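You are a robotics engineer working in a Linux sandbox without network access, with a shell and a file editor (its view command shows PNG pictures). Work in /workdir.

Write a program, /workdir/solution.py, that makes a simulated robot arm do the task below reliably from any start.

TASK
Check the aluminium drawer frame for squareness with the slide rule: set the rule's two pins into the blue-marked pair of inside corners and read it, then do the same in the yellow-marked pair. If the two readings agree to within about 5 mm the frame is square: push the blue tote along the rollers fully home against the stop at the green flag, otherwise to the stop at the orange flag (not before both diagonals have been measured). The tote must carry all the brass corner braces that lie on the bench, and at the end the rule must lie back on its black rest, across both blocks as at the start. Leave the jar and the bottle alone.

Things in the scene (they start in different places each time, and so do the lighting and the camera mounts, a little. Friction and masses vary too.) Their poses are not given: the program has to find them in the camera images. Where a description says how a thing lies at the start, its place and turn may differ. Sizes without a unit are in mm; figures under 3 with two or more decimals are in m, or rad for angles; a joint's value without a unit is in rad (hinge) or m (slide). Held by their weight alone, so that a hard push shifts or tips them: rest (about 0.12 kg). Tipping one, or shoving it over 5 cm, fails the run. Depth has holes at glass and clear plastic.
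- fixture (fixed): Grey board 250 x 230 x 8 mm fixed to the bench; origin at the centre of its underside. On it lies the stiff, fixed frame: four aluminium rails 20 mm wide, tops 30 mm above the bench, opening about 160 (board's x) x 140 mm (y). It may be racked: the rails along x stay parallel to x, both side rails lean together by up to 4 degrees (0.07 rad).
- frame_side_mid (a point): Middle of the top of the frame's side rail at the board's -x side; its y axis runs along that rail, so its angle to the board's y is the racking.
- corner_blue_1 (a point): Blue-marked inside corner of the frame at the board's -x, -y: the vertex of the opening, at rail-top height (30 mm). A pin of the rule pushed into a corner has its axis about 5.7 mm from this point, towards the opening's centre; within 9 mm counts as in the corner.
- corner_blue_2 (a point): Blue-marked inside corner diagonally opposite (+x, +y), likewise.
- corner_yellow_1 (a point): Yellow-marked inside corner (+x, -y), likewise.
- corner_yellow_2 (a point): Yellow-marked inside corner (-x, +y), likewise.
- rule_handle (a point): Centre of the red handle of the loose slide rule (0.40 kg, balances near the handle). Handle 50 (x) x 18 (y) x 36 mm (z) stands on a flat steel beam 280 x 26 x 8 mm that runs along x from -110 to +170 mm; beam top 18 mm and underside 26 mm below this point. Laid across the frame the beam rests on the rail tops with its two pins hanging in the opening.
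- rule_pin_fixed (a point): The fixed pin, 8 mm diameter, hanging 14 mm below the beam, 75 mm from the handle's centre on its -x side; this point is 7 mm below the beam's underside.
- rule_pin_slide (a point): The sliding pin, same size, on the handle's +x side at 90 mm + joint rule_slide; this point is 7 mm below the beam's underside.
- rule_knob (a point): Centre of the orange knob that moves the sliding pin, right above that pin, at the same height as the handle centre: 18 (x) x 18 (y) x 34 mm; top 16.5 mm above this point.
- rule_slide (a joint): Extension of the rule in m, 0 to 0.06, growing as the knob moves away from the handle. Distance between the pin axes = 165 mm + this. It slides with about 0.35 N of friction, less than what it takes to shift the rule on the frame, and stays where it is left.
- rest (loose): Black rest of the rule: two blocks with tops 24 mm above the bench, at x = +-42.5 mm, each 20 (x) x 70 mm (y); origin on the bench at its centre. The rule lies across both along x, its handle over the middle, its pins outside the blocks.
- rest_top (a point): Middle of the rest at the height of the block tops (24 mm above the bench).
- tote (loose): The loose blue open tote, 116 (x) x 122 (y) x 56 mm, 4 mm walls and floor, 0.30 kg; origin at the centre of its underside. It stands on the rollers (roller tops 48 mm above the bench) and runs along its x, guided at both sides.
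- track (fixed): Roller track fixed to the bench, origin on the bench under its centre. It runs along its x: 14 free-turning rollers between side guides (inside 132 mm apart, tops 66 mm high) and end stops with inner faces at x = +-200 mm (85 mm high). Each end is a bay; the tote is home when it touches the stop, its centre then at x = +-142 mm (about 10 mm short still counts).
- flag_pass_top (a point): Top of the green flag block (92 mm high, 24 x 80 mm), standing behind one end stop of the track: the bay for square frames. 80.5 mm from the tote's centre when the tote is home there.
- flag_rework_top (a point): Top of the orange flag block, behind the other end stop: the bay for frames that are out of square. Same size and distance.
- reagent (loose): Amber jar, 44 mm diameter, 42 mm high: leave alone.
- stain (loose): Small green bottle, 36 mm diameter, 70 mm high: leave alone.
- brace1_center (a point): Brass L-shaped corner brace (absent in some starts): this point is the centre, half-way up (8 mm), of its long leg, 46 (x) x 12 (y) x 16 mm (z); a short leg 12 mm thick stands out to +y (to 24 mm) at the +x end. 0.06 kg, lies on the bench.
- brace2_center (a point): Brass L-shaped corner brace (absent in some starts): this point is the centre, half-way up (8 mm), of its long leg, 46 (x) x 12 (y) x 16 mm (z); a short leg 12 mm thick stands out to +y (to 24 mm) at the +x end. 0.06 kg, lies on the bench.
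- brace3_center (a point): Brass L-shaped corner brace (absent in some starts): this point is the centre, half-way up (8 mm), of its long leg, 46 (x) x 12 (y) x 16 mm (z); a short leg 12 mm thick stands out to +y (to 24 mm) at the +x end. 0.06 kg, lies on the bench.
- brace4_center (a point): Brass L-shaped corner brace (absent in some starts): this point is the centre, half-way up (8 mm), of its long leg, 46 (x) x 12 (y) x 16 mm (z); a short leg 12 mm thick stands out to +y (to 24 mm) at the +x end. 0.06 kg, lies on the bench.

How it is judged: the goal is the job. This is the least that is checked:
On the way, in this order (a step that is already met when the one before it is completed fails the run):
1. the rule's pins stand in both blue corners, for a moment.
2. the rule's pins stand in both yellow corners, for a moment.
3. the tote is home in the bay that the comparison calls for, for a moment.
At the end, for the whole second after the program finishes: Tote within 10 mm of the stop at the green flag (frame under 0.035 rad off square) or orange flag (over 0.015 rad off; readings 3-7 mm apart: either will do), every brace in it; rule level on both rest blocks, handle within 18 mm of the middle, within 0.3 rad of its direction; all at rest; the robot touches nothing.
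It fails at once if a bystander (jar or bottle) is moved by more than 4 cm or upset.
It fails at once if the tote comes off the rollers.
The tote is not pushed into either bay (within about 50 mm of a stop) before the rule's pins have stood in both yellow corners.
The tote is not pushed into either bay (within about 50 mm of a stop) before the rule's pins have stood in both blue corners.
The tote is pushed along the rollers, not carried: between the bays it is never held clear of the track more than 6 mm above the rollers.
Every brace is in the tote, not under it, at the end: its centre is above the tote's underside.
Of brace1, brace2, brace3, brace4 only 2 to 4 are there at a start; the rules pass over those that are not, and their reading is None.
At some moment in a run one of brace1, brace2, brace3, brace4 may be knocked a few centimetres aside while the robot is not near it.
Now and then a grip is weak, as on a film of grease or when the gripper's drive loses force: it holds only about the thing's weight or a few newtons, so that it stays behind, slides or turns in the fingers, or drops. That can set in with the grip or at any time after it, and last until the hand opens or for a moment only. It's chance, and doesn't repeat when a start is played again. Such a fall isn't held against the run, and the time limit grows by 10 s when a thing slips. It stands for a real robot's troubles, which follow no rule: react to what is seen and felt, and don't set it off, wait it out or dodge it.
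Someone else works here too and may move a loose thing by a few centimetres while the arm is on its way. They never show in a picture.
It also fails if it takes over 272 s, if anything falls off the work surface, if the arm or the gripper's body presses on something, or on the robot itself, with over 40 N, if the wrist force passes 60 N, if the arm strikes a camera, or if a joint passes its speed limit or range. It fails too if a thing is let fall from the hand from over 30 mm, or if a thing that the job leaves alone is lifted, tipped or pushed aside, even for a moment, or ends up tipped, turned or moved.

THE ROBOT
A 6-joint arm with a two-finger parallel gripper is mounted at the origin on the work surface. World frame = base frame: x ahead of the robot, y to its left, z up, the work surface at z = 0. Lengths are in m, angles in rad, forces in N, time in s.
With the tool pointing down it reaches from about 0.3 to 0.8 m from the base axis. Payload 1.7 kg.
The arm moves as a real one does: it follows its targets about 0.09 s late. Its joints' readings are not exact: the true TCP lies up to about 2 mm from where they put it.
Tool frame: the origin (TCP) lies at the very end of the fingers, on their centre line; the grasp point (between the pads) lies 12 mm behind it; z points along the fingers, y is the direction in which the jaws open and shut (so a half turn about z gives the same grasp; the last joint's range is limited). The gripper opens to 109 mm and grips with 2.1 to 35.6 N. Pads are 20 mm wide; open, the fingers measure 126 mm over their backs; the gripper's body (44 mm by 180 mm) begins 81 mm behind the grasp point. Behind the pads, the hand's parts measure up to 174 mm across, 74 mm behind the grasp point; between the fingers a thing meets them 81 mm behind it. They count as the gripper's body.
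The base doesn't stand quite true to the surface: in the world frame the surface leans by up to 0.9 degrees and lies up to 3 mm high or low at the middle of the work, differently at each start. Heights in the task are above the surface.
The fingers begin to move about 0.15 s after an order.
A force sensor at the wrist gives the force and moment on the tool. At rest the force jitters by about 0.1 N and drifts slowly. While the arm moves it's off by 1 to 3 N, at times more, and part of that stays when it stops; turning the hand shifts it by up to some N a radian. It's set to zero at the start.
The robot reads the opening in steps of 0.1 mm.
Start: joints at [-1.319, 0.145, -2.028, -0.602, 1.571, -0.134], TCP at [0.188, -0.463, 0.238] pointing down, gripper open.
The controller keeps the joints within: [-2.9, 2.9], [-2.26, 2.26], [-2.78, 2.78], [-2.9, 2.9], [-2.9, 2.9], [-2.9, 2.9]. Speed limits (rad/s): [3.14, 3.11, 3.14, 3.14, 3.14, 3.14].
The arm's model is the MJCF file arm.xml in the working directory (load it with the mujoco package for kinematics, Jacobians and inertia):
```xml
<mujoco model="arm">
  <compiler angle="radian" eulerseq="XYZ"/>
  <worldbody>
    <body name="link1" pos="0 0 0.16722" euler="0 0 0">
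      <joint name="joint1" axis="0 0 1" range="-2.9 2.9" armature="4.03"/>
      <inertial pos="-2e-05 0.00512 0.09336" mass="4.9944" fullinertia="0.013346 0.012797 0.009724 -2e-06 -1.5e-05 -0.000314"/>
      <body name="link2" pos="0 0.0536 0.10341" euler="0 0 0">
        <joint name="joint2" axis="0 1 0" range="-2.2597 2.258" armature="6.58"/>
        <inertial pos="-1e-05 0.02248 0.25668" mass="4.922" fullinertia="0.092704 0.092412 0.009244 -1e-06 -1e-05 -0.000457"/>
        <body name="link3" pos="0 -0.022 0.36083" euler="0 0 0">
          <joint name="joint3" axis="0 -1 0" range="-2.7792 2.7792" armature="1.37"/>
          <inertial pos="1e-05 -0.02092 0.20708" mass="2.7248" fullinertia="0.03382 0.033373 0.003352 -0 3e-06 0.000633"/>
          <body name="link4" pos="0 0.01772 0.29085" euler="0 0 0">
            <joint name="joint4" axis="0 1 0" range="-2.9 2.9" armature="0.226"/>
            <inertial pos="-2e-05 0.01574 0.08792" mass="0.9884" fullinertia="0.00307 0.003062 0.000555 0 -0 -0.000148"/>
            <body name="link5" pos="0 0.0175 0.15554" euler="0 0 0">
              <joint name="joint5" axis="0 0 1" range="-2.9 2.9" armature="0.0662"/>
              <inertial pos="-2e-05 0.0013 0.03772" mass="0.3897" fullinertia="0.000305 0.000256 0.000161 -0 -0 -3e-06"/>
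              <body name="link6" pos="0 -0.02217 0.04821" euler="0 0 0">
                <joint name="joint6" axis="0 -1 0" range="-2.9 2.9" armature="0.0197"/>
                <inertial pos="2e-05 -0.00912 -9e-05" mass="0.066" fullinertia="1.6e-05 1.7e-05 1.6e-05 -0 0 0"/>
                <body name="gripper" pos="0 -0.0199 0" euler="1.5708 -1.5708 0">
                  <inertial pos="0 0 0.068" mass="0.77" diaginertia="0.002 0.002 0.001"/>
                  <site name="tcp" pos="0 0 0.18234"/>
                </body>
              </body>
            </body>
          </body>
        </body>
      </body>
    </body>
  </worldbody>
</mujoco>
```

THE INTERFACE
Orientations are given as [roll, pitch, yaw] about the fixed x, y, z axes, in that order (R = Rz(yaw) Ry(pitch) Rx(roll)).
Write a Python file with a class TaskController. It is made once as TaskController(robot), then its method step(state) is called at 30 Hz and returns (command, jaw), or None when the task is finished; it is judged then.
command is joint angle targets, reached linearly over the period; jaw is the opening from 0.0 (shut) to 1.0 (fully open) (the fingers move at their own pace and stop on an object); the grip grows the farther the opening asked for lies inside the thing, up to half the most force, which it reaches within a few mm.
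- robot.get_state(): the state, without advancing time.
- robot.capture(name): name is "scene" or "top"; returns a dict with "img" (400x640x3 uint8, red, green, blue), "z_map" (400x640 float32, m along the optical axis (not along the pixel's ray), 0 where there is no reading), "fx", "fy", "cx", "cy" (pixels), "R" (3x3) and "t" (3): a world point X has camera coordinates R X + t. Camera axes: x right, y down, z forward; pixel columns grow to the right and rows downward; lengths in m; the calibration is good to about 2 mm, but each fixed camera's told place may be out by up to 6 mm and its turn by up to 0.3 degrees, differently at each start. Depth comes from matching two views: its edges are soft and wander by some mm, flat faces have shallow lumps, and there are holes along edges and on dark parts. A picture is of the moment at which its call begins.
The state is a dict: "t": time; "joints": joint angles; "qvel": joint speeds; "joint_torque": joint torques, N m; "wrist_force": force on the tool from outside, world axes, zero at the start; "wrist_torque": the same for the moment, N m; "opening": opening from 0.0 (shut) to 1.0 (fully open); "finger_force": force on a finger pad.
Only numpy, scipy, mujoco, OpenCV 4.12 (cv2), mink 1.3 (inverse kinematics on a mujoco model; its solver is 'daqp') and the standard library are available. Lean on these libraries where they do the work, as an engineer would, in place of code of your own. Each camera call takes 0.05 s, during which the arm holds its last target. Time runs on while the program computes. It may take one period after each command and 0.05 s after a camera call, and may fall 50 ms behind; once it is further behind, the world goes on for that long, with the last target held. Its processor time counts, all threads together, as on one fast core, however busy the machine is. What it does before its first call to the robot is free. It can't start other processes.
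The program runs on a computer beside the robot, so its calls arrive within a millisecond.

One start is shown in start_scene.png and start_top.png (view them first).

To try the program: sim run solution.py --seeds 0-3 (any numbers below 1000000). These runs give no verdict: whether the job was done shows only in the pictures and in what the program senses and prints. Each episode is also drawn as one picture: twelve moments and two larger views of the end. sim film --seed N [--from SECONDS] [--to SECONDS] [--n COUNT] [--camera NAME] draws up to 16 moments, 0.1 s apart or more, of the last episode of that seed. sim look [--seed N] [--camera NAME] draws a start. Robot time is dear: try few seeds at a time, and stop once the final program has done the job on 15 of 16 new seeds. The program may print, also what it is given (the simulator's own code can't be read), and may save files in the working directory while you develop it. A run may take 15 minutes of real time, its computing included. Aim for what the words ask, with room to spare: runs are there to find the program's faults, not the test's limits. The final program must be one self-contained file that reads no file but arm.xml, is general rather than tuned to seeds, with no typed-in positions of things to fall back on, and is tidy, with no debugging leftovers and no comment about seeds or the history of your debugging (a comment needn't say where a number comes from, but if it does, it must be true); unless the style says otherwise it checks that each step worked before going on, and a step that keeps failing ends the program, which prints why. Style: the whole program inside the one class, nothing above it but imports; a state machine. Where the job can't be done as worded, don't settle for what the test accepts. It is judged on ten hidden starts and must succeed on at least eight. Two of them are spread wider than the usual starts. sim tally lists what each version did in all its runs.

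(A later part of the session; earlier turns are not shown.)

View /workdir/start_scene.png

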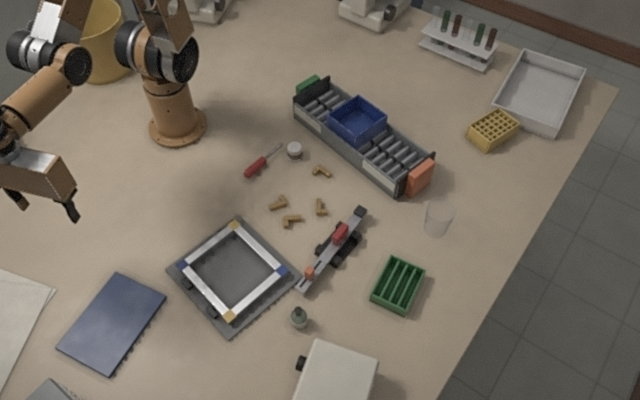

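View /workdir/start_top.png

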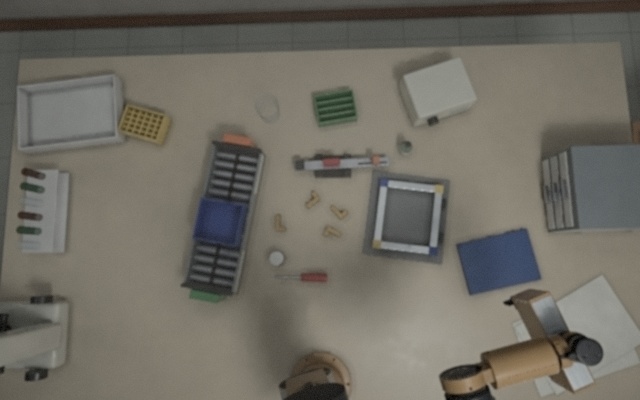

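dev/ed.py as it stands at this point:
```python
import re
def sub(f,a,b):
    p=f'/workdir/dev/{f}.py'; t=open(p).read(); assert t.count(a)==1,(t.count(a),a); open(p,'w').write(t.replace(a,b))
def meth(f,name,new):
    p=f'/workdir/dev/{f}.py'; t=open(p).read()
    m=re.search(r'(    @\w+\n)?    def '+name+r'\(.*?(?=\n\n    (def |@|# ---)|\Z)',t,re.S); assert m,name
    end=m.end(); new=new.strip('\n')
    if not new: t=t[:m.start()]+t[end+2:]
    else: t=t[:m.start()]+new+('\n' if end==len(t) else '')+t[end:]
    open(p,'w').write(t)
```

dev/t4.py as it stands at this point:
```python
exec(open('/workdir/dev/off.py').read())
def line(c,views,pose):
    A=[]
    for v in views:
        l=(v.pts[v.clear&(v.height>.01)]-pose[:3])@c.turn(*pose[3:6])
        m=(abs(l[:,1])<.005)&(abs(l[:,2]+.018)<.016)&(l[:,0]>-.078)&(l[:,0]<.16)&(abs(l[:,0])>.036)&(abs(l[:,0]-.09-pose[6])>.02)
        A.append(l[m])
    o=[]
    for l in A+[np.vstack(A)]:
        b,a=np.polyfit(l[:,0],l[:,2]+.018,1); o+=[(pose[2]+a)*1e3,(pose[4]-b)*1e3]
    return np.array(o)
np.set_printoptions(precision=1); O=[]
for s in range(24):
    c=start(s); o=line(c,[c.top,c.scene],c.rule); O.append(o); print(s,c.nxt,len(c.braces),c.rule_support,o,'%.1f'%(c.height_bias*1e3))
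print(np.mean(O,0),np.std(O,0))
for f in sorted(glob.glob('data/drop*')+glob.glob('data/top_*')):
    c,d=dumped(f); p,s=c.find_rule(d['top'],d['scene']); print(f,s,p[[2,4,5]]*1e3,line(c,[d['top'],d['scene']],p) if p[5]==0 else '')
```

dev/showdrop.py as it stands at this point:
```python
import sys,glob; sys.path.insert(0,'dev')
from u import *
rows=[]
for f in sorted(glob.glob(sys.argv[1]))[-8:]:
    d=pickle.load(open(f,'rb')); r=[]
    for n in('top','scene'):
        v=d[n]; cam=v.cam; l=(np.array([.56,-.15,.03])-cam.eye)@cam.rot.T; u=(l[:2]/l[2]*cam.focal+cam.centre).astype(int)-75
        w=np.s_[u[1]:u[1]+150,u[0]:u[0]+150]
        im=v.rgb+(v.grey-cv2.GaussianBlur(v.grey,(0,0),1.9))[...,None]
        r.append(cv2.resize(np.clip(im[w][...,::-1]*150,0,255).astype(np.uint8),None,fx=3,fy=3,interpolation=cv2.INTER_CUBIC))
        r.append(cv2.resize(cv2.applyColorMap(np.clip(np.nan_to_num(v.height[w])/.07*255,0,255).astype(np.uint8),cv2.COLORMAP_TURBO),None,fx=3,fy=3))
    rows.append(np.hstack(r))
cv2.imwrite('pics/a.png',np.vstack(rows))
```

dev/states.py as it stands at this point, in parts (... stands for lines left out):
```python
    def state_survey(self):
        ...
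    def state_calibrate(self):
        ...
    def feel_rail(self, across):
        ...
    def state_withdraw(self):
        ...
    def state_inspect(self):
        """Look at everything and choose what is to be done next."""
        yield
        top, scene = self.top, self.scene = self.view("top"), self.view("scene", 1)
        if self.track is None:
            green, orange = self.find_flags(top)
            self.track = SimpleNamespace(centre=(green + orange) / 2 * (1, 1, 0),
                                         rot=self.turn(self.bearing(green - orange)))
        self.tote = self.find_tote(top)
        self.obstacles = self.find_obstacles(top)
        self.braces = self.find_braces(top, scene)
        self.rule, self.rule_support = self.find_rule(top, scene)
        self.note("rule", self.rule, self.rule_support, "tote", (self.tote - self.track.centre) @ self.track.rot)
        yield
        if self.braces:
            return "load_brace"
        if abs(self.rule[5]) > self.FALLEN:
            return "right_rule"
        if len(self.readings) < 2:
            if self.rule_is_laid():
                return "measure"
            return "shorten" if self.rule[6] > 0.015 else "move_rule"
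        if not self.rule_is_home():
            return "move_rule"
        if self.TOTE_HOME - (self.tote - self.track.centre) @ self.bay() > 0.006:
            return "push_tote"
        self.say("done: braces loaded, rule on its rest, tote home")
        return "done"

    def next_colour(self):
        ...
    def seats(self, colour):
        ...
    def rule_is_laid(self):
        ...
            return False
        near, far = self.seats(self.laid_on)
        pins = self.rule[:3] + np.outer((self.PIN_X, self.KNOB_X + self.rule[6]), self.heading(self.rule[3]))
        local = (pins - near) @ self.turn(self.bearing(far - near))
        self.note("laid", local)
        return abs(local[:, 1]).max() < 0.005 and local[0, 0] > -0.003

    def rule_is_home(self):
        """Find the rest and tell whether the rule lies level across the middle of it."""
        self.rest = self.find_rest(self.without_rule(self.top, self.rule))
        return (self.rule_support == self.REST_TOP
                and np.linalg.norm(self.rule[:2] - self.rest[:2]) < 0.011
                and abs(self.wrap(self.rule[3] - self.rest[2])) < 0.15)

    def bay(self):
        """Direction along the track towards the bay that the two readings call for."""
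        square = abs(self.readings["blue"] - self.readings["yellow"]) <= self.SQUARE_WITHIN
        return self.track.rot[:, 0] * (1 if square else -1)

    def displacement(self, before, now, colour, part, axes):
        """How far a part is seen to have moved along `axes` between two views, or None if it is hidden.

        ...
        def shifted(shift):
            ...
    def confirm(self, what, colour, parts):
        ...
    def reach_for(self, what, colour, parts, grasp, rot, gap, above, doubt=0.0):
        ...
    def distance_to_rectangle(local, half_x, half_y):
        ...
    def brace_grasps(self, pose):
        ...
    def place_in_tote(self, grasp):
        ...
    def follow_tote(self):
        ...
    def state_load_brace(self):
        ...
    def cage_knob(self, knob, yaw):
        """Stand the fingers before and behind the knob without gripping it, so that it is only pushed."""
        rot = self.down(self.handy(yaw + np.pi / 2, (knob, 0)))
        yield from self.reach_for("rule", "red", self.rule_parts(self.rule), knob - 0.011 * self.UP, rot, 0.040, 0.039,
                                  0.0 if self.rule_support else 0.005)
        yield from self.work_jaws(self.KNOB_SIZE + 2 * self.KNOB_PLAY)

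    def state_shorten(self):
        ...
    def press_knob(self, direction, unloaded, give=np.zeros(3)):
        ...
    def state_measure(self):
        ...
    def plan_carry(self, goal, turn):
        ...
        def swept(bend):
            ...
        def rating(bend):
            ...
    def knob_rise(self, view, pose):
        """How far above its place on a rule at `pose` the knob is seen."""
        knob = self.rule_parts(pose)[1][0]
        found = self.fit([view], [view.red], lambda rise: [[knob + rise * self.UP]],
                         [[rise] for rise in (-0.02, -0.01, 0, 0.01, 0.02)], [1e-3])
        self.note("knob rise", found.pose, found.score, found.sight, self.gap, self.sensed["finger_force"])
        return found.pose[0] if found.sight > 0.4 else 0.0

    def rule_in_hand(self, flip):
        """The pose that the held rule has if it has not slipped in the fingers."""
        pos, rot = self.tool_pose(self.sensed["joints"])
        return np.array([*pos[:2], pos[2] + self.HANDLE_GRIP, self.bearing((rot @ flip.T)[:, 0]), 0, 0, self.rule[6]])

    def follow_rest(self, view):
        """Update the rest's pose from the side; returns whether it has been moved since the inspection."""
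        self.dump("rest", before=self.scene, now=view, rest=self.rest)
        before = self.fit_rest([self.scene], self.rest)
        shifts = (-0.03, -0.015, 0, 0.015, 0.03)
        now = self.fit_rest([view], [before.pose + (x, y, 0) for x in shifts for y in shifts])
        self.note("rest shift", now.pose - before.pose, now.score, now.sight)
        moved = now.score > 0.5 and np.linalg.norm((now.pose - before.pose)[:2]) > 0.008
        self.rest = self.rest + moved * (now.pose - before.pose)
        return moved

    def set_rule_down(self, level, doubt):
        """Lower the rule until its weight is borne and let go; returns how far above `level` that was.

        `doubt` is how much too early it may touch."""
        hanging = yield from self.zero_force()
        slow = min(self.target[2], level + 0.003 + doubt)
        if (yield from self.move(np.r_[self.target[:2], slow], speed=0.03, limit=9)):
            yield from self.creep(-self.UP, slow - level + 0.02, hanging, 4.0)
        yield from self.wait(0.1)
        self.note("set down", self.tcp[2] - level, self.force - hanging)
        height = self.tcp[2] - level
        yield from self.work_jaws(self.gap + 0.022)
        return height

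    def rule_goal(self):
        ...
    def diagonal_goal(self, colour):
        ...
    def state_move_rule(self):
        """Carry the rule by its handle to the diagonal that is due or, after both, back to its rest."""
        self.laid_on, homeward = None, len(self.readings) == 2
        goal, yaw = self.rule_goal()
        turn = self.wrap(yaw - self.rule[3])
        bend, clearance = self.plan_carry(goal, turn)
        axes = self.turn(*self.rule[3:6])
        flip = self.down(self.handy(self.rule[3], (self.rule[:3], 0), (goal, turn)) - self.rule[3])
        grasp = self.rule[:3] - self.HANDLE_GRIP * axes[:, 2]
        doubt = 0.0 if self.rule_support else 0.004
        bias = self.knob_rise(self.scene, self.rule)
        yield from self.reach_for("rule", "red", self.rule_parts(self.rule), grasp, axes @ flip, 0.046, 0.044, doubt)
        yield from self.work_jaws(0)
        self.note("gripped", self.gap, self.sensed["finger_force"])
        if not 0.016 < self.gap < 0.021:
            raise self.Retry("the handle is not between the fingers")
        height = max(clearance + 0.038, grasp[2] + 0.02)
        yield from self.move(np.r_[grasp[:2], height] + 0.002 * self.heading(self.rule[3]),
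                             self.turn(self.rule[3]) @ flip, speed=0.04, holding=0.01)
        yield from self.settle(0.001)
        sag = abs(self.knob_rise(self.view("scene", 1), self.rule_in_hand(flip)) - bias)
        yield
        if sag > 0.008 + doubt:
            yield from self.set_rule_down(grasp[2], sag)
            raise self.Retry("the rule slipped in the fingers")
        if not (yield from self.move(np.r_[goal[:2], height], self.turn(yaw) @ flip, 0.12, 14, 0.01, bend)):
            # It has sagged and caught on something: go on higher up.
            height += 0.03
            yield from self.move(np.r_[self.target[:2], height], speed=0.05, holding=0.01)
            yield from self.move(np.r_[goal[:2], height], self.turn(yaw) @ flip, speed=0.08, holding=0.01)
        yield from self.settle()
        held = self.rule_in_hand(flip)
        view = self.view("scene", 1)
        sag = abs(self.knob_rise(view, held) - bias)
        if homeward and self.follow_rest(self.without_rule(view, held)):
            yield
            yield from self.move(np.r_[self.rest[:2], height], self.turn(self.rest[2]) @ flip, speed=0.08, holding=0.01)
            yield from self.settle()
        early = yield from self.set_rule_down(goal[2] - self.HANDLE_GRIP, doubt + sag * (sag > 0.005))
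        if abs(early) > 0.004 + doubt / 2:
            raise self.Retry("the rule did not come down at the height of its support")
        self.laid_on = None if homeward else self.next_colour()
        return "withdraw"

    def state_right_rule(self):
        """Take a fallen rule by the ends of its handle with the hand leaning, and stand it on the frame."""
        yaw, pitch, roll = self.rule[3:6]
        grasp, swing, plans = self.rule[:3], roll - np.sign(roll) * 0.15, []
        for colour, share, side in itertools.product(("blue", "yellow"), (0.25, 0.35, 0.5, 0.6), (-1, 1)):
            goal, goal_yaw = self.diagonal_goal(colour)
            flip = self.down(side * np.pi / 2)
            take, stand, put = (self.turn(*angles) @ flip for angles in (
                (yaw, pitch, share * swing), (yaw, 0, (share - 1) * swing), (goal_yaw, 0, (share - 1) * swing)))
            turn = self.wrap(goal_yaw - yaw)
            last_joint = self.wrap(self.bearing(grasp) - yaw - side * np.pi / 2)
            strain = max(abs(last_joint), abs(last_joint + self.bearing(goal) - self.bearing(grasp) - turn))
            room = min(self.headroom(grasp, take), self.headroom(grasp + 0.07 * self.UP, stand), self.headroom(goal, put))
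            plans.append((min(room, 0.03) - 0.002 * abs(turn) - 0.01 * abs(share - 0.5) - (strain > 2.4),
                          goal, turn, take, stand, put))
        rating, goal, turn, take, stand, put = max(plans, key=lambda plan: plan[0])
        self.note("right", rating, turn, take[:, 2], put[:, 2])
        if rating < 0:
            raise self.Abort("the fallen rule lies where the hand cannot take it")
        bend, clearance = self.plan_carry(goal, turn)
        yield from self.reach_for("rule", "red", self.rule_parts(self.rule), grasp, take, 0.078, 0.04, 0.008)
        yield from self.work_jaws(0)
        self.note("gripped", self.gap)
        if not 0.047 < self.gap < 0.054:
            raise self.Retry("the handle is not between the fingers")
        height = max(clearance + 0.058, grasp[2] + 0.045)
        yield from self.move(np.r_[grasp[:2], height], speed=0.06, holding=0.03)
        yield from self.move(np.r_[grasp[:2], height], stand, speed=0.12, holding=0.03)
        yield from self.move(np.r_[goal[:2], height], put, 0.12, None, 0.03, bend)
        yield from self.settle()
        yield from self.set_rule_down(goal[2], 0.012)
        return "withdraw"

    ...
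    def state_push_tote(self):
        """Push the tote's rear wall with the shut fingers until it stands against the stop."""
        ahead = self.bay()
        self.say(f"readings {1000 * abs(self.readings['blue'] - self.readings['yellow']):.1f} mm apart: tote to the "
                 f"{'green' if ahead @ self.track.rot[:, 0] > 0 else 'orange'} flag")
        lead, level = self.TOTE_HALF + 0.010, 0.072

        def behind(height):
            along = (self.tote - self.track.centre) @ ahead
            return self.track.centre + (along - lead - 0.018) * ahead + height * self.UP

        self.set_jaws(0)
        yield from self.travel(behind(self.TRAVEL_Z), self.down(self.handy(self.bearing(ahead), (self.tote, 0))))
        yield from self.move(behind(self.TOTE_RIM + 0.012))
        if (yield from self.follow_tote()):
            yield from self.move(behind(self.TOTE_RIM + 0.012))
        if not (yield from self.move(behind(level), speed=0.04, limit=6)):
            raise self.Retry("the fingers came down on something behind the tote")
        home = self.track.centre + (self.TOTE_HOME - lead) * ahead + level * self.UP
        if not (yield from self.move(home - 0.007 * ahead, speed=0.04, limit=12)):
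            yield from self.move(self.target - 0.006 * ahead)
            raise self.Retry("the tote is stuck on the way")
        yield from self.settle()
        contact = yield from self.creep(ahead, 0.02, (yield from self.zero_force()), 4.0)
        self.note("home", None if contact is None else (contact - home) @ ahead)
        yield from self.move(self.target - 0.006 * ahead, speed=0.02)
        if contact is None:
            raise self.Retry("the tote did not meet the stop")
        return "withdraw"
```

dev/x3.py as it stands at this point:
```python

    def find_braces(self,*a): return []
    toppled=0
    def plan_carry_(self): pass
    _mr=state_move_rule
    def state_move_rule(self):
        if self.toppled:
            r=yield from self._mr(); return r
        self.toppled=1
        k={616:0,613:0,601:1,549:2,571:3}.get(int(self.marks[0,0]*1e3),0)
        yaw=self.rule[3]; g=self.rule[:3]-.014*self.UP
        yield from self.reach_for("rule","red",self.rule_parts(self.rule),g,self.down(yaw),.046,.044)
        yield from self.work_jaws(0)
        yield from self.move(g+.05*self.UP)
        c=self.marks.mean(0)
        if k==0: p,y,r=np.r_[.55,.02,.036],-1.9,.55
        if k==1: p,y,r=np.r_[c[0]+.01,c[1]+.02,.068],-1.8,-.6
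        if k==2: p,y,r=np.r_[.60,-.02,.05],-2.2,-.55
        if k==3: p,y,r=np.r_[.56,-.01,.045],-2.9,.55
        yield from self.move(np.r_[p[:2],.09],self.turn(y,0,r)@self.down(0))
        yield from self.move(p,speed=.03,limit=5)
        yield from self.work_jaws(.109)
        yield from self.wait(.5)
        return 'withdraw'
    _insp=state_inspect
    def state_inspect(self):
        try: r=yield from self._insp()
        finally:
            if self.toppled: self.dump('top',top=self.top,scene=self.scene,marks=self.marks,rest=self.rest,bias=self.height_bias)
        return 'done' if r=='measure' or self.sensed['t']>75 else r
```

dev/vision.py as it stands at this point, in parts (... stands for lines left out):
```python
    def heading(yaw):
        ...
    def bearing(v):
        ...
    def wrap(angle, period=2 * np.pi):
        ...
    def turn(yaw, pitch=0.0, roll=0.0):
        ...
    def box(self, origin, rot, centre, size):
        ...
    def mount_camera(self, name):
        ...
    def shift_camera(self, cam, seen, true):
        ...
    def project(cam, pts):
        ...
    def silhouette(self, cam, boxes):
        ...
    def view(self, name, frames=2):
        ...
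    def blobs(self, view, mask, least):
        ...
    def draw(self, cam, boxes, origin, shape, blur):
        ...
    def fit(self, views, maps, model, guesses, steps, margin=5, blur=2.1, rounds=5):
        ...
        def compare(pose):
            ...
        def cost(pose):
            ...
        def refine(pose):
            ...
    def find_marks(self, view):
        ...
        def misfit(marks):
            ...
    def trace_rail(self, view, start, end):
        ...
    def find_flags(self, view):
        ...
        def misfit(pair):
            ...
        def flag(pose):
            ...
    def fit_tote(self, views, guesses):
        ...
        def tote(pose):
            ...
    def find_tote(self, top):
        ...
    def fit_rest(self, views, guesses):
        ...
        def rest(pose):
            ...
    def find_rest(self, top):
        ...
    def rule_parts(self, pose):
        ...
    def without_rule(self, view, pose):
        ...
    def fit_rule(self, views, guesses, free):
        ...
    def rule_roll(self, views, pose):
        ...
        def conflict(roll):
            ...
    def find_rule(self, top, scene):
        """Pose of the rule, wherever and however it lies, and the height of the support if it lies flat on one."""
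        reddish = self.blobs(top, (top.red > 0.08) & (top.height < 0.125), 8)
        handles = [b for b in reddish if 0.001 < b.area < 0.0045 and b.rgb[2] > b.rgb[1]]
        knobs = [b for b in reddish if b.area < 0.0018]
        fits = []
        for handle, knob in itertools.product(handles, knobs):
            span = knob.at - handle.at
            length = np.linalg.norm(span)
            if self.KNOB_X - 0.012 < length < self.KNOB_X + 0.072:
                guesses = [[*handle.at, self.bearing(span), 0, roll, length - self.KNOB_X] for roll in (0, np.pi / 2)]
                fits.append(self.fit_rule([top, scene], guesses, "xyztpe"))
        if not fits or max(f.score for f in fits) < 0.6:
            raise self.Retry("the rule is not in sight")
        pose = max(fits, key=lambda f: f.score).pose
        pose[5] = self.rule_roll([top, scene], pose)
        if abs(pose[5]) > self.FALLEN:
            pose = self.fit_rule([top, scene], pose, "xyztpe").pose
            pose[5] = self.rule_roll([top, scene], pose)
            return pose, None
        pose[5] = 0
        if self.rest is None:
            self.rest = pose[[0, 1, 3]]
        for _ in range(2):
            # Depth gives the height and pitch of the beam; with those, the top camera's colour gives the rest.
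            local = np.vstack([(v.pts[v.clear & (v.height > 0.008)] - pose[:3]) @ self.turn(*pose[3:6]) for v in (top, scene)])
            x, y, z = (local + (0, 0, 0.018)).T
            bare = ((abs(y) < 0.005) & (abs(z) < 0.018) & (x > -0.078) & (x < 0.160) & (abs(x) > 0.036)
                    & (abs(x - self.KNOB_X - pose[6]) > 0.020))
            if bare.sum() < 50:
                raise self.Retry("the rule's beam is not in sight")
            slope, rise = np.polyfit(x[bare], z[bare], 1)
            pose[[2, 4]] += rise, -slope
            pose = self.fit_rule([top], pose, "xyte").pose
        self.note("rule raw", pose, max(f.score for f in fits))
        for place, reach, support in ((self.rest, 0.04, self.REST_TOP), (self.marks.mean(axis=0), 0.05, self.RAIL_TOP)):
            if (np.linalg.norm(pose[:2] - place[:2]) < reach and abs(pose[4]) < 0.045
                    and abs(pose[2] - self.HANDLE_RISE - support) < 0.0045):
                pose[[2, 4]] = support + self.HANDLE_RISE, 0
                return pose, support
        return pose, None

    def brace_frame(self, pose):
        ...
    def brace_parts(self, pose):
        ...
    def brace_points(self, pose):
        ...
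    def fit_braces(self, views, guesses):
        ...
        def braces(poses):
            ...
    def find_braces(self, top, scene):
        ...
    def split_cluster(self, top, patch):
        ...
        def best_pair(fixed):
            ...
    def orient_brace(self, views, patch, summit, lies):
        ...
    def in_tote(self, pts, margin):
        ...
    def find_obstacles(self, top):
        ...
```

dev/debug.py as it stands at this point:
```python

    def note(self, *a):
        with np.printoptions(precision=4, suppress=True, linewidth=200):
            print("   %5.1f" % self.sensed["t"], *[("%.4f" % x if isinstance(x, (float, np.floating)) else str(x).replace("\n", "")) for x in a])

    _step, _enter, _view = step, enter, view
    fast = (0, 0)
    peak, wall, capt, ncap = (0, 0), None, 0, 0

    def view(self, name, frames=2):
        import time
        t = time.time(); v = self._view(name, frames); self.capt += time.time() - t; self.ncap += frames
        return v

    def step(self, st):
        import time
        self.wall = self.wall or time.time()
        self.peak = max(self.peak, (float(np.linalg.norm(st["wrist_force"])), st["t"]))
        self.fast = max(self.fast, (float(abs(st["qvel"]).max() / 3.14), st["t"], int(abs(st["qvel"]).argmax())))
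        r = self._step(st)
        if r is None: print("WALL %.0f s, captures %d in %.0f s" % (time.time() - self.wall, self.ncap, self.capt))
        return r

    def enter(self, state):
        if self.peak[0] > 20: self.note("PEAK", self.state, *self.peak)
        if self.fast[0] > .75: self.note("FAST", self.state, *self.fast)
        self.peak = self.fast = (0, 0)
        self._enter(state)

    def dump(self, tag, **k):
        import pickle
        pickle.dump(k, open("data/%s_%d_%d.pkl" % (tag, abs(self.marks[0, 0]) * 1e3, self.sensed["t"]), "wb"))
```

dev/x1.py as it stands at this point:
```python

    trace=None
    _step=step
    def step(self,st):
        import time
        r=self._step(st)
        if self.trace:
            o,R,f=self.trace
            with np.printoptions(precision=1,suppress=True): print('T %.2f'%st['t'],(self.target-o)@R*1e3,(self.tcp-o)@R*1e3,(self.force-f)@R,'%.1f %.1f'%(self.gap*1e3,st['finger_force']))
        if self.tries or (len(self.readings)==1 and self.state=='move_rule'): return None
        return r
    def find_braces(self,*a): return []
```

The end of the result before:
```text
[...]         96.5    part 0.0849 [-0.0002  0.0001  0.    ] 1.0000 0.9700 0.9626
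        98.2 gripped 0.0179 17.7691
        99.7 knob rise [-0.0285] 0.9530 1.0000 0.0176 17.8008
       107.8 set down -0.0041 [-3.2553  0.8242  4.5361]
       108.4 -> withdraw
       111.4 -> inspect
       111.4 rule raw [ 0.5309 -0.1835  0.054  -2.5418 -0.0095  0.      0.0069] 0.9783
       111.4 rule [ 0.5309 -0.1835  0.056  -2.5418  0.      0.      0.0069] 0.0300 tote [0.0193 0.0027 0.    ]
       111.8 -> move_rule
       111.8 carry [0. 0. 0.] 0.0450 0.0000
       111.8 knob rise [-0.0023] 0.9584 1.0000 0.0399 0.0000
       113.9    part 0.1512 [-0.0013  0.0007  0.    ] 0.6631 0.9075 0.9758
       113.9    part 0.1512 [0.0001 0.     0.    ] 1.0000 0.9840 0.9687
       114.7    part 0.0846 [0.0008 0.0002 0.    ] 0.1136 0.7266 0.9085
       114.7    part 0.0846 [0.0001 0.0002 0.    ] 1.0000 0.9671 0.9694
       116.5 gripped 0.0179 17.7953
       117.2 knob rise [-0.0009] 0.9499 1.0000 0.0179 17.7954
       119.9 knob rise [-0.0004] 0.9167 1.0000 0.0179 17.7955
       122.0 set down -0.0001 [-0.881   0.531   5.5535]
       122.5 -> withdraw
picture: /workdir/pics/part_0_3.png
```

```bash
cd /workdir; cat > dev/t6.py <<'E'
exec(open('/workdir/dev/off.py').read())
np.set_printoptions(precision=3); rows=[]
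def fit2(c,v,guesses,mode):
    def rest(pose):
        o,rot=np.r_[pose[:2],0],c.turn(pose[2])
        return [[c.box(o,rot,(x,0,.012),(.02,.07,.024)) for x in(-.0425,.0425)]]
    h=np.nan_to_num(v.height); w=SimpleNamespace(**{**vars(v),'clear':v.clear&(v.height<.034)})
    return c.fit([w],[h/.024],rest,guesses,[1e-3,1e-3,.02 if mode else 0],margin=5,blur=1.5)
for f in sorted(glob.glob('data/rest_*')):
    c,d=dumped(f); b,n=d['before'],d['now']; r=[]
    sh=(-.03,-.015,0,.015,.03)
    for mode in(0,1):
        B=fit2(c,b,c.rest,mode); N=fit2(c,n,[B.pose+(x+.007,y+.007,0) for x in sh for y in sh],mode); print(f,B.pose-c.rest,N.pose-B.pose,B.score,N.score,N.sight)
    for v in(b,n):
        u=c.project(v.cam,np.r_[c.rest[:2],0]).astype(int)-45; w=np.s_[u[1]:u[1]+90,u[0]:u[0]+90]
        g=np.dstack([np.clip(v.grey[w]*150,0,255).astype(np.uint8)]*3); g[~v.clear[w],2]=200
        r+=[cv2.resize(x,None,fx=4,fy=4) for x in(g,cv2.applyColorMap(np.clip(np.nan_to_num(v.height[w])/.05*255,0,255).astype(np.uint8),cv2.COLORMAP_TURBO))]
    rows.append(np.hstack(r))
cv2.imwrite('pics/a.png',np.vstack(rows))
E
python dev/t6.py
```

View /workdir/pics/a.png

```text
data/rest_551_118.pkl [0.    0.002 0.   ] [-0.002 -0.001  0.   ] 0.7988476145451878 0.23316188624498135 0.3484836300332484
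data/rest_551_118.pkl [0.    0.002 0.054] [-0.002 -0.001 -0.069] 0.8118308687123261 0.24234476523210147 0.357076636421065
data/rest_562_193.pkl [-0.     0.008  0.   ] [ 0.002 -0.008  0.   ] 0.8047829864811433 0.10262981065533183 0.3366302801423441
data/rest_562_193.pkl [-0.     0.008 -0.007] [ 0.002 -0.008  0.007] 0.8051089243247228 0.10263157805047252 0.3362514831310969
data/rest_601_120.pkl [ 0.    -0.004  0.   ] [ 0.001 -0.002  0.   ] 0.5535512421851861 0.12130503779735591 0.38898560106120417
data/rest_601_120.pkl [ 0.    -0.004  0.043] [ 0.001 -0.002 -0.017] 0.5597194829704982 0.12178503317957234 0.37666083955374174
data/rest_610_149.pkl [-0.002  0.003  0.   ] [-0.002 -0.003  0.   ] 0.4968614937447714 0.11936076244794791 0.33374917221694805
data/rest_610_149.pkl [-0.     0.002 -0.056] [-0.003 -0.001  0.054] 0.5087191178880062 0.1194525470040767 0.3384952915267901
```

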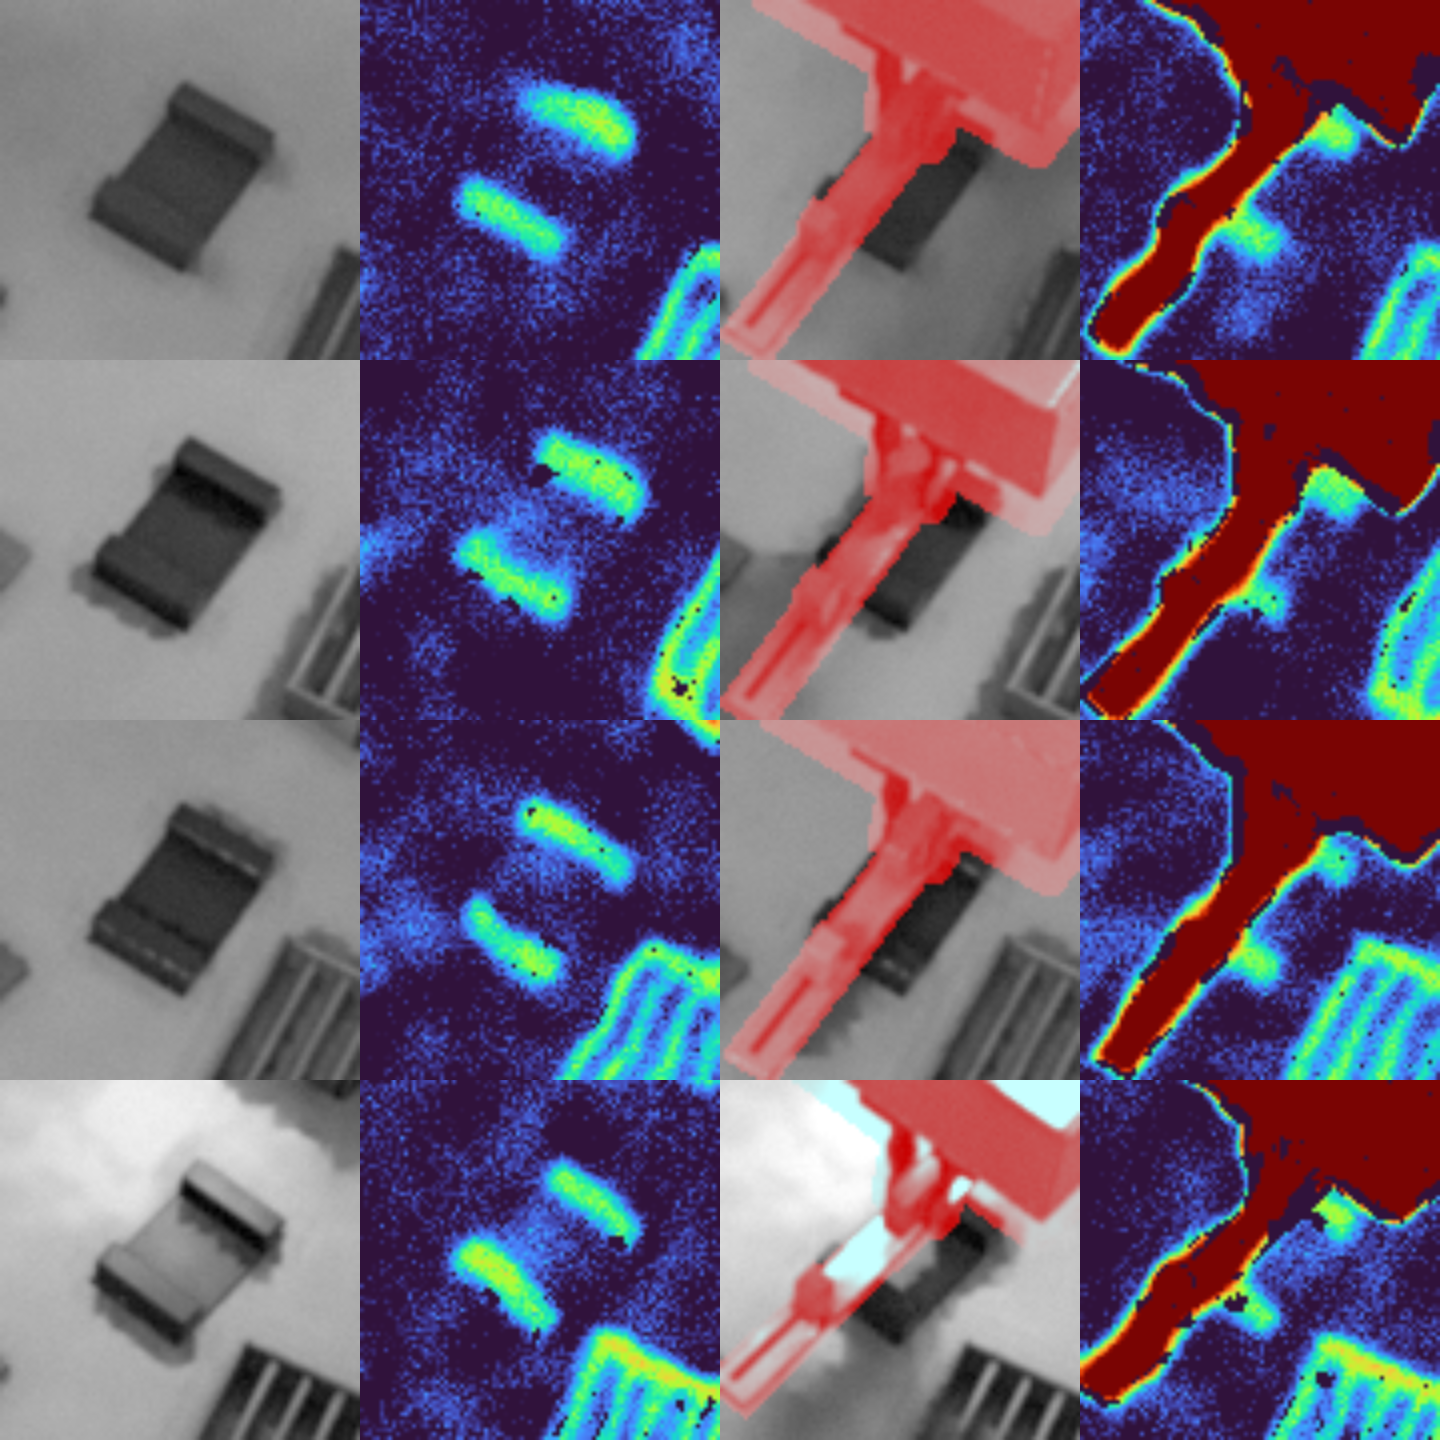

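```bash
cd /workdir; python - <<'E'
import sys; sys.path.insert(0,'dev')
from ed import *
meth('vision','fit_rest','')
meth('vision','find_rest','''
    def find_rest(self, views, held):
        """Pose (x, y, yaw) of the rest near where it was last seen, with the rule at `held` masked out.

        Depth finds its blocks under any light; its black outline is sharper unless glare washes it out."""
        def blocks(pose):
            return [[self.box(np.r_[pose[:2], 0], self.turn(pose[2]), (x, 0, 0.012), (0.020, 0.070, 0.024))
                     for x in (-0.0425, 0.0425)]]

        def whole(pose):
            return [[self.box(np.r_[pose[:2], 0], self.turn(pose[2]), (0, 0, 0.002), (0.105, 0.070, 0.004))] + blocks(pose)[0]]

        views = [self.without_rule(view, held) for view in views]
        low = [SimpleNamespace(**{**vars(view), "clear": view.clear & (view.height < 0.034)}) for view in views]
        heights = [np.nan_to_num(view.height) / self.REST_TOP for view in views]
        shifts, steps = np.arange(-0.042, 0.043, 0.014), [1e-3, 1e-3, 0.02]
        rough = self.fit(low, heights, blocks, [self.rest + (x, y, 0) for x in shifts for y in shifts], steps, blur=1.5)
        rough = self.fit(low, heights, blocks, rough.pose, steps, blur=1.5)
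        col, row = self.project(views[0].cam, np.r_[rough.pose[:2], 0]).astype(int)
        bench = np.percentile(views[0].grey[max(row - 25, 0):row + 25, max(col - 25, 0):col + 25], 70)
        dark = np.clip((0.85 - views[0].grey / bench) / 0.35, 0, 1)
        fine = self.fit(views[:1], [dark], whole, rough.pose, steps, margin=5, blur=1.0)
        self.note("rest", rough.pose - self.rest, rough.score, rough.strength, fine.pose - self.rest, fine.score)
        if rough.score < 0.3 or rough.strength < 0.4:
            return None
        return fine.pose if fine.score > 0.75 and np.linalg.norm((fine.pose - rough.pose)[:2]) < 0.012 else rough.pose
''')
meth('states','follow_rest','')
meth('states','rule_is_home','''
    def rule_is_home(self):
        """Find the rest and tell whether the rule lies level across the middle of it."""
        rest = self.find_rest([self.top, self.scene], self.rule)
        if rest is None:
            raise self.Retry("the rest is not in sight")
        self.rest = rest
        return (self.rule_support == self.REST_TOP and np.linalg.norm(self.rule[:2] - rest[:2]) < 0.011
                and abs(self.wrap(self.rule[3] - rest[2])) < 0.18)
''')
meth('states','set_rule_down','''
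    def set_rule_down(self, level, doubt):
        """Lower the rule until its weight is borne, with the TCP within `doubt` of the height `level`, and let go."""
        hanging = yield from self.zero_force()
        slow = min(self.target[2], level + doubt)
        if (yield from self.move(np.r_[self.target[:2], slow], speed=0.03, limit=9)):
            yield from self.creep(-self.UP, slow - level + doubt + 0.003, hanging, 4.0)
        self.note("set down", self.tcp[2] - level, self.force - hanging)
        yield from self.work_jaws(self.gap + 0.022)
''')
meth('states','state_move_rule','''
    def state_move_rule(self):
        """Carry the rule by its handle to the diagonal that is due or, after both, back to its rest."""
        self.laid_on, homeward = None, len(self.readings) == 2
        goal, yaw = self.rule_goal()
        turn = self.wrap(yaw - self.rule[3])
        bend, clearance = self.plan_carry(goal, turn)
        axes = self.turn(*self.rule[3:6])
        flip = self.down(self.handy(self.rule[3], (self.rule[:3], 0), (goal, turn)) - self.rule[3])
        # Off its supports the rule's height is less certain: keep the fingertips further from the beam.
        doubt = 0.003 if self.rule_support else 0.009
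        depth = self.HANDLE_GRIP + 0.003 - doubt
        grasp = self.rule[:3] - depth * axes[:, 2]
        bias = self.knob_rise(self.scene, self.rule)
        yield from self.reach_for("rule", "red", self.rule_parts(self.rule), grasp, axes @ flip, 0.046, 0.044)
        yield from self.work_jaws(0)
        self.note("gripped", self.gap, self.sensed["finger_force"])
        if not 0.016 < self.gap < 0.021:
            raise self.Retry("the handle is not between the fingers")
        height = max(clearance + 0.052 - depth, grasp[2] + 0.02)
        yield from self.move(np.r_[grasp[:2], height] + 0.002 * self.heading(self.rule[3]),
                             self.turn(self.rule[3]) @ flip, speed=0.04, holding=0.01)
        yield from self.settle(0.001)
        sag = bias - self.knob_rise(self.view("scene", 1), self.rule_in_hand(flip, depth))
        yield
        if abs(sag) > 0.007 + doubt / 2:
            yield from self.set_rule_down(grasp[2] + max(sag, 0), 0.004)
            raise self.Retry("the rule slipped in the fingers")
        if not (yield from self.move(np.r_[goal[:2], height], self.turn(yaw) @ flip, 0.12, 14, 0.01, bend)):
            # It has sagged and caught on something: go on higher up.
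            height += 0.03
            yield from self.move(np.r_[self.target[:2], height], speed=0.05, holding=0.01)
            yield from self.move(np.r_[goal[:2], height], self.turn(yaw) @ flip, speed=0.08, holding=0.01)
        yield from self.settle()
        held, view = self.rule_in_hand(flip, depth), self.view("scene", 1)
        sag = bias - self.knob_rise(view, held)
        rest = self.find_rest([view], held) if homeward else None
        yield
        if rest is not None and np.linalg.norm((rest - self.rest)[:2]) > 0.013:
            self.say("the rest has been moved")
            self.rest = rest
            yield from self.move(np.r_[rest[:2], height], self.turn(rest[2]) @ flip, speed=0.08, holding=0.01)
            yield from self.settle()
        sag = sag if sag > 0.007 else 0
        yield from self.set_rule_down(goal[2] - depth + sag / 2, doubt + sag / 2)
        self.laid_on = None if homeward else self.next_colour()
        return "withdraw"
''')
meth('states','rule_in_hand','''
    def rule_in_hand(self, flip, depth):
        """The pose that the rule, gripped `depth` below its handle's centre, has if it has not slipped."""
        pos, rot = self.tool_pose(self.sensed["joints"])
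        return np.array([*pos[:2], pos[2] + depth, self.bearing((rot @ flip.T)[:, 0]), 0, 0, self.rule[6]])
''')
sub('vision','and abs(pose[2] - self.HANDLE_RISE - support) < 0.0045):','and -0.009 < pose[2] - self.HANDLE_RISE - support < 0.007):')
sub('states','''knob - 0.011 * self.UP, rot, 0.040, 0.039,
                                  0.0 if self.rule_support else 0.005)''','''grasp, rot, 0.040, 0.039)''')
sub('states','''        rot = self.down(self.handy(yaw + np.pi / 2, (knob, 0)))
''','''        rot = self.down(self.handy(yaw + np.pi / 2, (knob, 0)))
        grasp = knob - (0.011 if self.rule_support else 0.004) * self.UP
''')
sub('states','self.set_rule_down(goal[2], 0.012)','self.set_rule_down(goal[2] + 0.004, 0.010)')
sub('states','home - 0.007 * ahead, speed=0.04','home - 0.007 * ahead, speed=0.05')
sub('debug','''        if self.peak[0] > 20''','''        import time
        self.note("wall", round(time.time() - (self.wall or time.time())), round(self.capt))
        if self.peak[0] > 20''')
E
cat > dev/t7.py <<'E'
exec(open('/workdir/dev/off.py').read())
np.set_printoptions(precision=3)
for s in range(24):
    c=start(s); c.loud=True; print(s,end=' '); c.find_rest([c.top,c.scene],c.rule)
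for f in sorted(glob.glob('data/drop*')+glob.glob('data/top_*')):
    c,d=dumped(f); p,s=c.find_rule(d['top'],d['scene']); c.loud=True; print(f,s,end=' '); t=time.process_time(); c.find_rest([d['top'],d['scene']],p)
print(time.process_time()-t)
for f in sorted(glob.glob('data/rest_*')):
    c,d=dumped(f); c.loud=True
    r=c.rest.copy()
    for sh in((0,0,0),(.02,.01,0),(-.025,0,0),(0,-.03,.1)):
        c.rest=r+sh; print(f,sh,end=' '); c.find_rest([d['now']],np.array([0,0,-1,0,0,0,0.]))
E
python dev/t7.py
```

```text
0 rest [-0.006  0.006 -0.03 ] 0.6564707055046157 0.8384363961180078 [-0.004  0.002 -0.04 ] 0.8484109784903039
1 rest [-0.003 -0.004  0.065] 0.7069966247366416 0.7996473984661476 [-0.001 -0.006  0.045] 0.8580655503303943
2 rest [-0.001  0.004  0.02 ] 0.6596005234350258 0.8463420998714082 [-0.002 -0.     0.013] 0.8205796980872262
3 rest [ 0.    -0.003  0.03 ] 0.6360837730605169 0.7601156008320337 [ 0.001 -0.005  0.006] 0.7220888063566144
4 rest [-0.004  0.001  0.022] 0.5868916405468422 0.7879171467792987 [-0.005  0.002  0.014] 0.9272323117659211
5 rest [-0.003  0.008 -0.014] 0.46206389926994107 0.8038314720202507 [-0.001  0.004  0.014] 0.8689252230856988
6 rest [ 0.009 -0.003  0.072] 0.7172035726119981 0.8384417355758704 [ 0.009 -0.005  0.074] 0.9292942387749192
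7 rest [0.001 0.002 0.048] 0.5951900838635491 0.8078333588214069 [-0.001  0.001  0.03 ] 0.6814264396498662
8 rest [0.004 0.001 0.085] 0.5651618570109013 0.8613628093195385 [0.006 0.001 0.032] 0.8262891529709402
9 rest [-0.     0.002  0.104] 0.741412520254973 0.9389927551045877 [ 0.    -0.003  0.087] 0.8399649359228887
10 rest [-0.005  0.005 -0.039] 0.6809744529008501 0.8745636224133047 [-0.002  0.004  0.016] 0.8721206624404372
11 rest [0.004 0.004 0.002] 0.6399782458853309 0.7444975763917069 [ 0.005  0.004 -0.044] 0.872268469387661
12 rest [0.007 0.006 0.116] 0.48037621359634997 0.8728358693632046 [0.008 0.009 0.047] 0.8163005836035346
13 rest [0.001 0.008 0.068] 0.6690754013179525 0.9242151327938981 [0.004 0.005 0.064] 0.8695630485012583
14 rest [-0.004  0.003  0.011] 0.5080611832415558 0.8995894504994008 [-0.007  0.002 -0.024] 0.7464337621029985
15 rest [-0.002  0.007 -0.019] 0.667948961932072 0.8980976037969804 [-0.005  0.009 -0.039] 0.8174516080939852
16 rest [0.004 0.005 0.047] 0.6350486158127737 0.864242724511264 [0.006 0.006 0.048] 0.8552745432089985
17 rest [ 0.004 -0.004  0.087] 0.6895461444111953 1.016524668576278 [ 0.004 -0.007  0.063] 0.8685116023489603
18 rest [ 0.006 -0.004 -0.097] 0.44153749173577184 0.8636014741550121 [ 0.005 -0.007 -0.072] 0.8961501823253244
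19 rest [-0.006  0.006  0.063] 0.6585607527670003 0.8327501326436049 [-0.006  0.008  0.015] 0.8784011247524366
20 rest [-0.004  0.003  0.042] 0.6553503254768105 0.7301513522742002 [0.002 0.002 0.003] 0.8580209022021854
21 rest [ 0.005  0.004 -0.088] 0.6931090404814242 0.8781488389478298 [ 0.002  0.002 -0.077] 0.8048192801334574
22 rest [-0.002  0.002  0.028] 0.4894699887168763 0.7571835992390084 [-0.004 -0.001 -0.007] 0.7291428496974717
23 rest [-0.001  0.001  0.075] 0.7034981072858442 0.8906036699199253 [-0.001  0.001  0.066] 0.7834118432377875
data/drop_549_25.pkl None rest [ 0.003 -0.001  0.097] 0.701454950605559 0.9567606446727058 [0.004 0.003 0.056] 0.9289418579594023
data/drop_571_26.pkl None rest [ 0.     0.007 -0.102] 0.6910873391628336 0.783941782452539 [ 0.002  0.007 -0.109] 0.9427772074673645
data/drop_601_26.pkl None rest [0.006 0.005 0.068] 0.5735770476605164 0.9453046825098047 [0.004 0.008 0.055] 0.8878075917267023
data/drop_613_25.pkl None rest [-0.004  0.005 -0.035] 0.8099680016568946 0.9271788679676873 [-0.004  0.001 -0.065] 0.9118026619664039
data/top_549_29.pkl None rest [ 0.004 -0.     0.069] 0.7949093302175385 0.8682538778466384 [0.006 0.003 0.053] 0.924164827157286
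data/top_549_47.pkl 0.03 rest [0.006 0.001 0.053] 0.7480229523963624 0.8559556346886096 [0.006 0.003 0.052] 0.9280928788433415
data/top_549_57.pkl 0.03 rest [0.005 0.    0.065] 0.7267389202574245 0.8737479824788609 [0.006 0.003 0.051] 0.926492847784275
data/top_601_30.pkl None rest [0.008 0.006 0.103] 0.6578737165224734 0.8985651792304364 [0.008 0.009 0.058] 0.8828113883513756
data/top_601_46.pkl 0.03 rest [0.007 0.006 0.084] 0.6243945878306787 0.8981186866448082 [0.008 0.009 0.058] 0.8806670230691842
data/top_613_30.pkl None rest [-0.005  0.006 -0.051] 0.7802629029551529 0.9126416649868409 [-0.005  0.001 -0.063] 0.9093931612416114
data/top_613_45.pkl None rest [-0.005  0.005 -0.036] 0.8424768905071657 0.894374009485244 [-0.005  0.001 -0.066] 0.9095341023837915
data/top_613_58.pkl 0.03 rest [-0.007  0.005 -0.042] 0.8249557094164869 0.8421579736155066 [-0.005  0.001 -0.065] 0.9092751637751043
0.9765899020000006
data/rest_551_118.pkl (0, 0, 0) rest [-0.001  0.001 -0.017] 0.7145282247208747 0.6908821459550284 [ 0.001 -0.002  0.006] 0.9619381837220523
data/rest_551_118.pkl (0.02, 0.01, 0) rest [-0.021 -0.008 -0.023] 0.7164098264642269 0.6895855918975976 [-0.02  -0.013  0.013] 0.9636194483435274
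data/rest_551_118.pkl (-0.025, 0, 0) rest [ 0.024  0.002 -0.018] 0.7181601412462006 0.6959006049621782 [ 0.025 -0.002  0.006] 0.964050441511738
data/rest_551_118.pkl (0, -0.03, 0.1) rest [-0.001  0.031 -0.119] 0.7161756848791652 0.6871144893094883 [ 0.     0.028 -0.083] 0.9634705495356146
data/rest_562_193.pkl (0, 0, 0) rest [0.    0.003 0.   ] 0.48262862448100385 0.6147533671918486 [-0.003 -0.006 -0.016] 0.9379209113166995
data/rest_562_193.pkl (0.02, 0.01, 0) rest [-0.02  -0.007  0.015] 0.48283612075020765 0.6291400430277974 [-0.023 -0.016 -0.015] 0.9371128421757167
data/rest_562_193.pkl (-0.025, 0, 0) rest [0.021 0.008 0.03 ] 0.5181376626211732 0.7356850047444706 [ 0.023 -0.005 -0.013] 0.9507067153483114
data/rest_562_193.pkl (0, -0.03, 0.1) rest [-0.003  0.038 -0.076] 0.5182987866194937 0.7338427221655801 [-0.002  0.025 -0.116] 0.949817399724118
data/rest_601_120.pkl (0, 0, 0) rest [ 0.001 -0.006  0.022] 0.36302659785249525 0.4984319765509486 [ 0.001 -0.007  0.02 ] 0.6234133916484845
data/rest_601_120.pkl (0.02, 0.01, 0) rest [-0.019 -0.016  0.012] 0.36340604454505054 0.4835960878031591 [-0.02  -0.017  0.03 ] 0.6229726392572159
data/rest_601_120.pkl (-0.025, 0, 0) rest [ 0.026 -0.006  0.017] 0.3624867291627607 0.4830170052466074 [ 0.025 -0.007  0.02 ] 0.6253786817932198
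data/rest_601_120.pkl (0, -0.03, 0.1) rest [ 0.001  0.024 -0.081] 0.36328290446119693 0.491170476963963 [ 0.     0.023 -0.085] 0.624868987553397
data/rest_610_149.pkl (0, 0, 0) rest [-0.003  0.001 -0.001] 0.32456682471886444 0.5242059262012332 [ 0.004 -0.008 -0.018] 0.7004110096241111
data/rest_610_149.pkl (0.02, 0.01, 0) rest [-0.024 -0.01   0.004] 0.29310156723616354 0.5198830657858385 [-0.015 -0.018 -0.014] 0.7022666331366736
data/rest_610_149.pkl (-0.025, 0, 0) rest [0.021 0.001 0.005] 0.3244663305158121 0.5297876989774898 [ 0.03  -0.008 -0.013] 0.6958934089510005
data/rest_610_149.pkl (0, -0.03, 0.1) rest [-0.004  0.03  -0.096] 0.294333930799045 0.5141445961384298 [ 0.005  0.022 -0.114] 0.701520060316972
```

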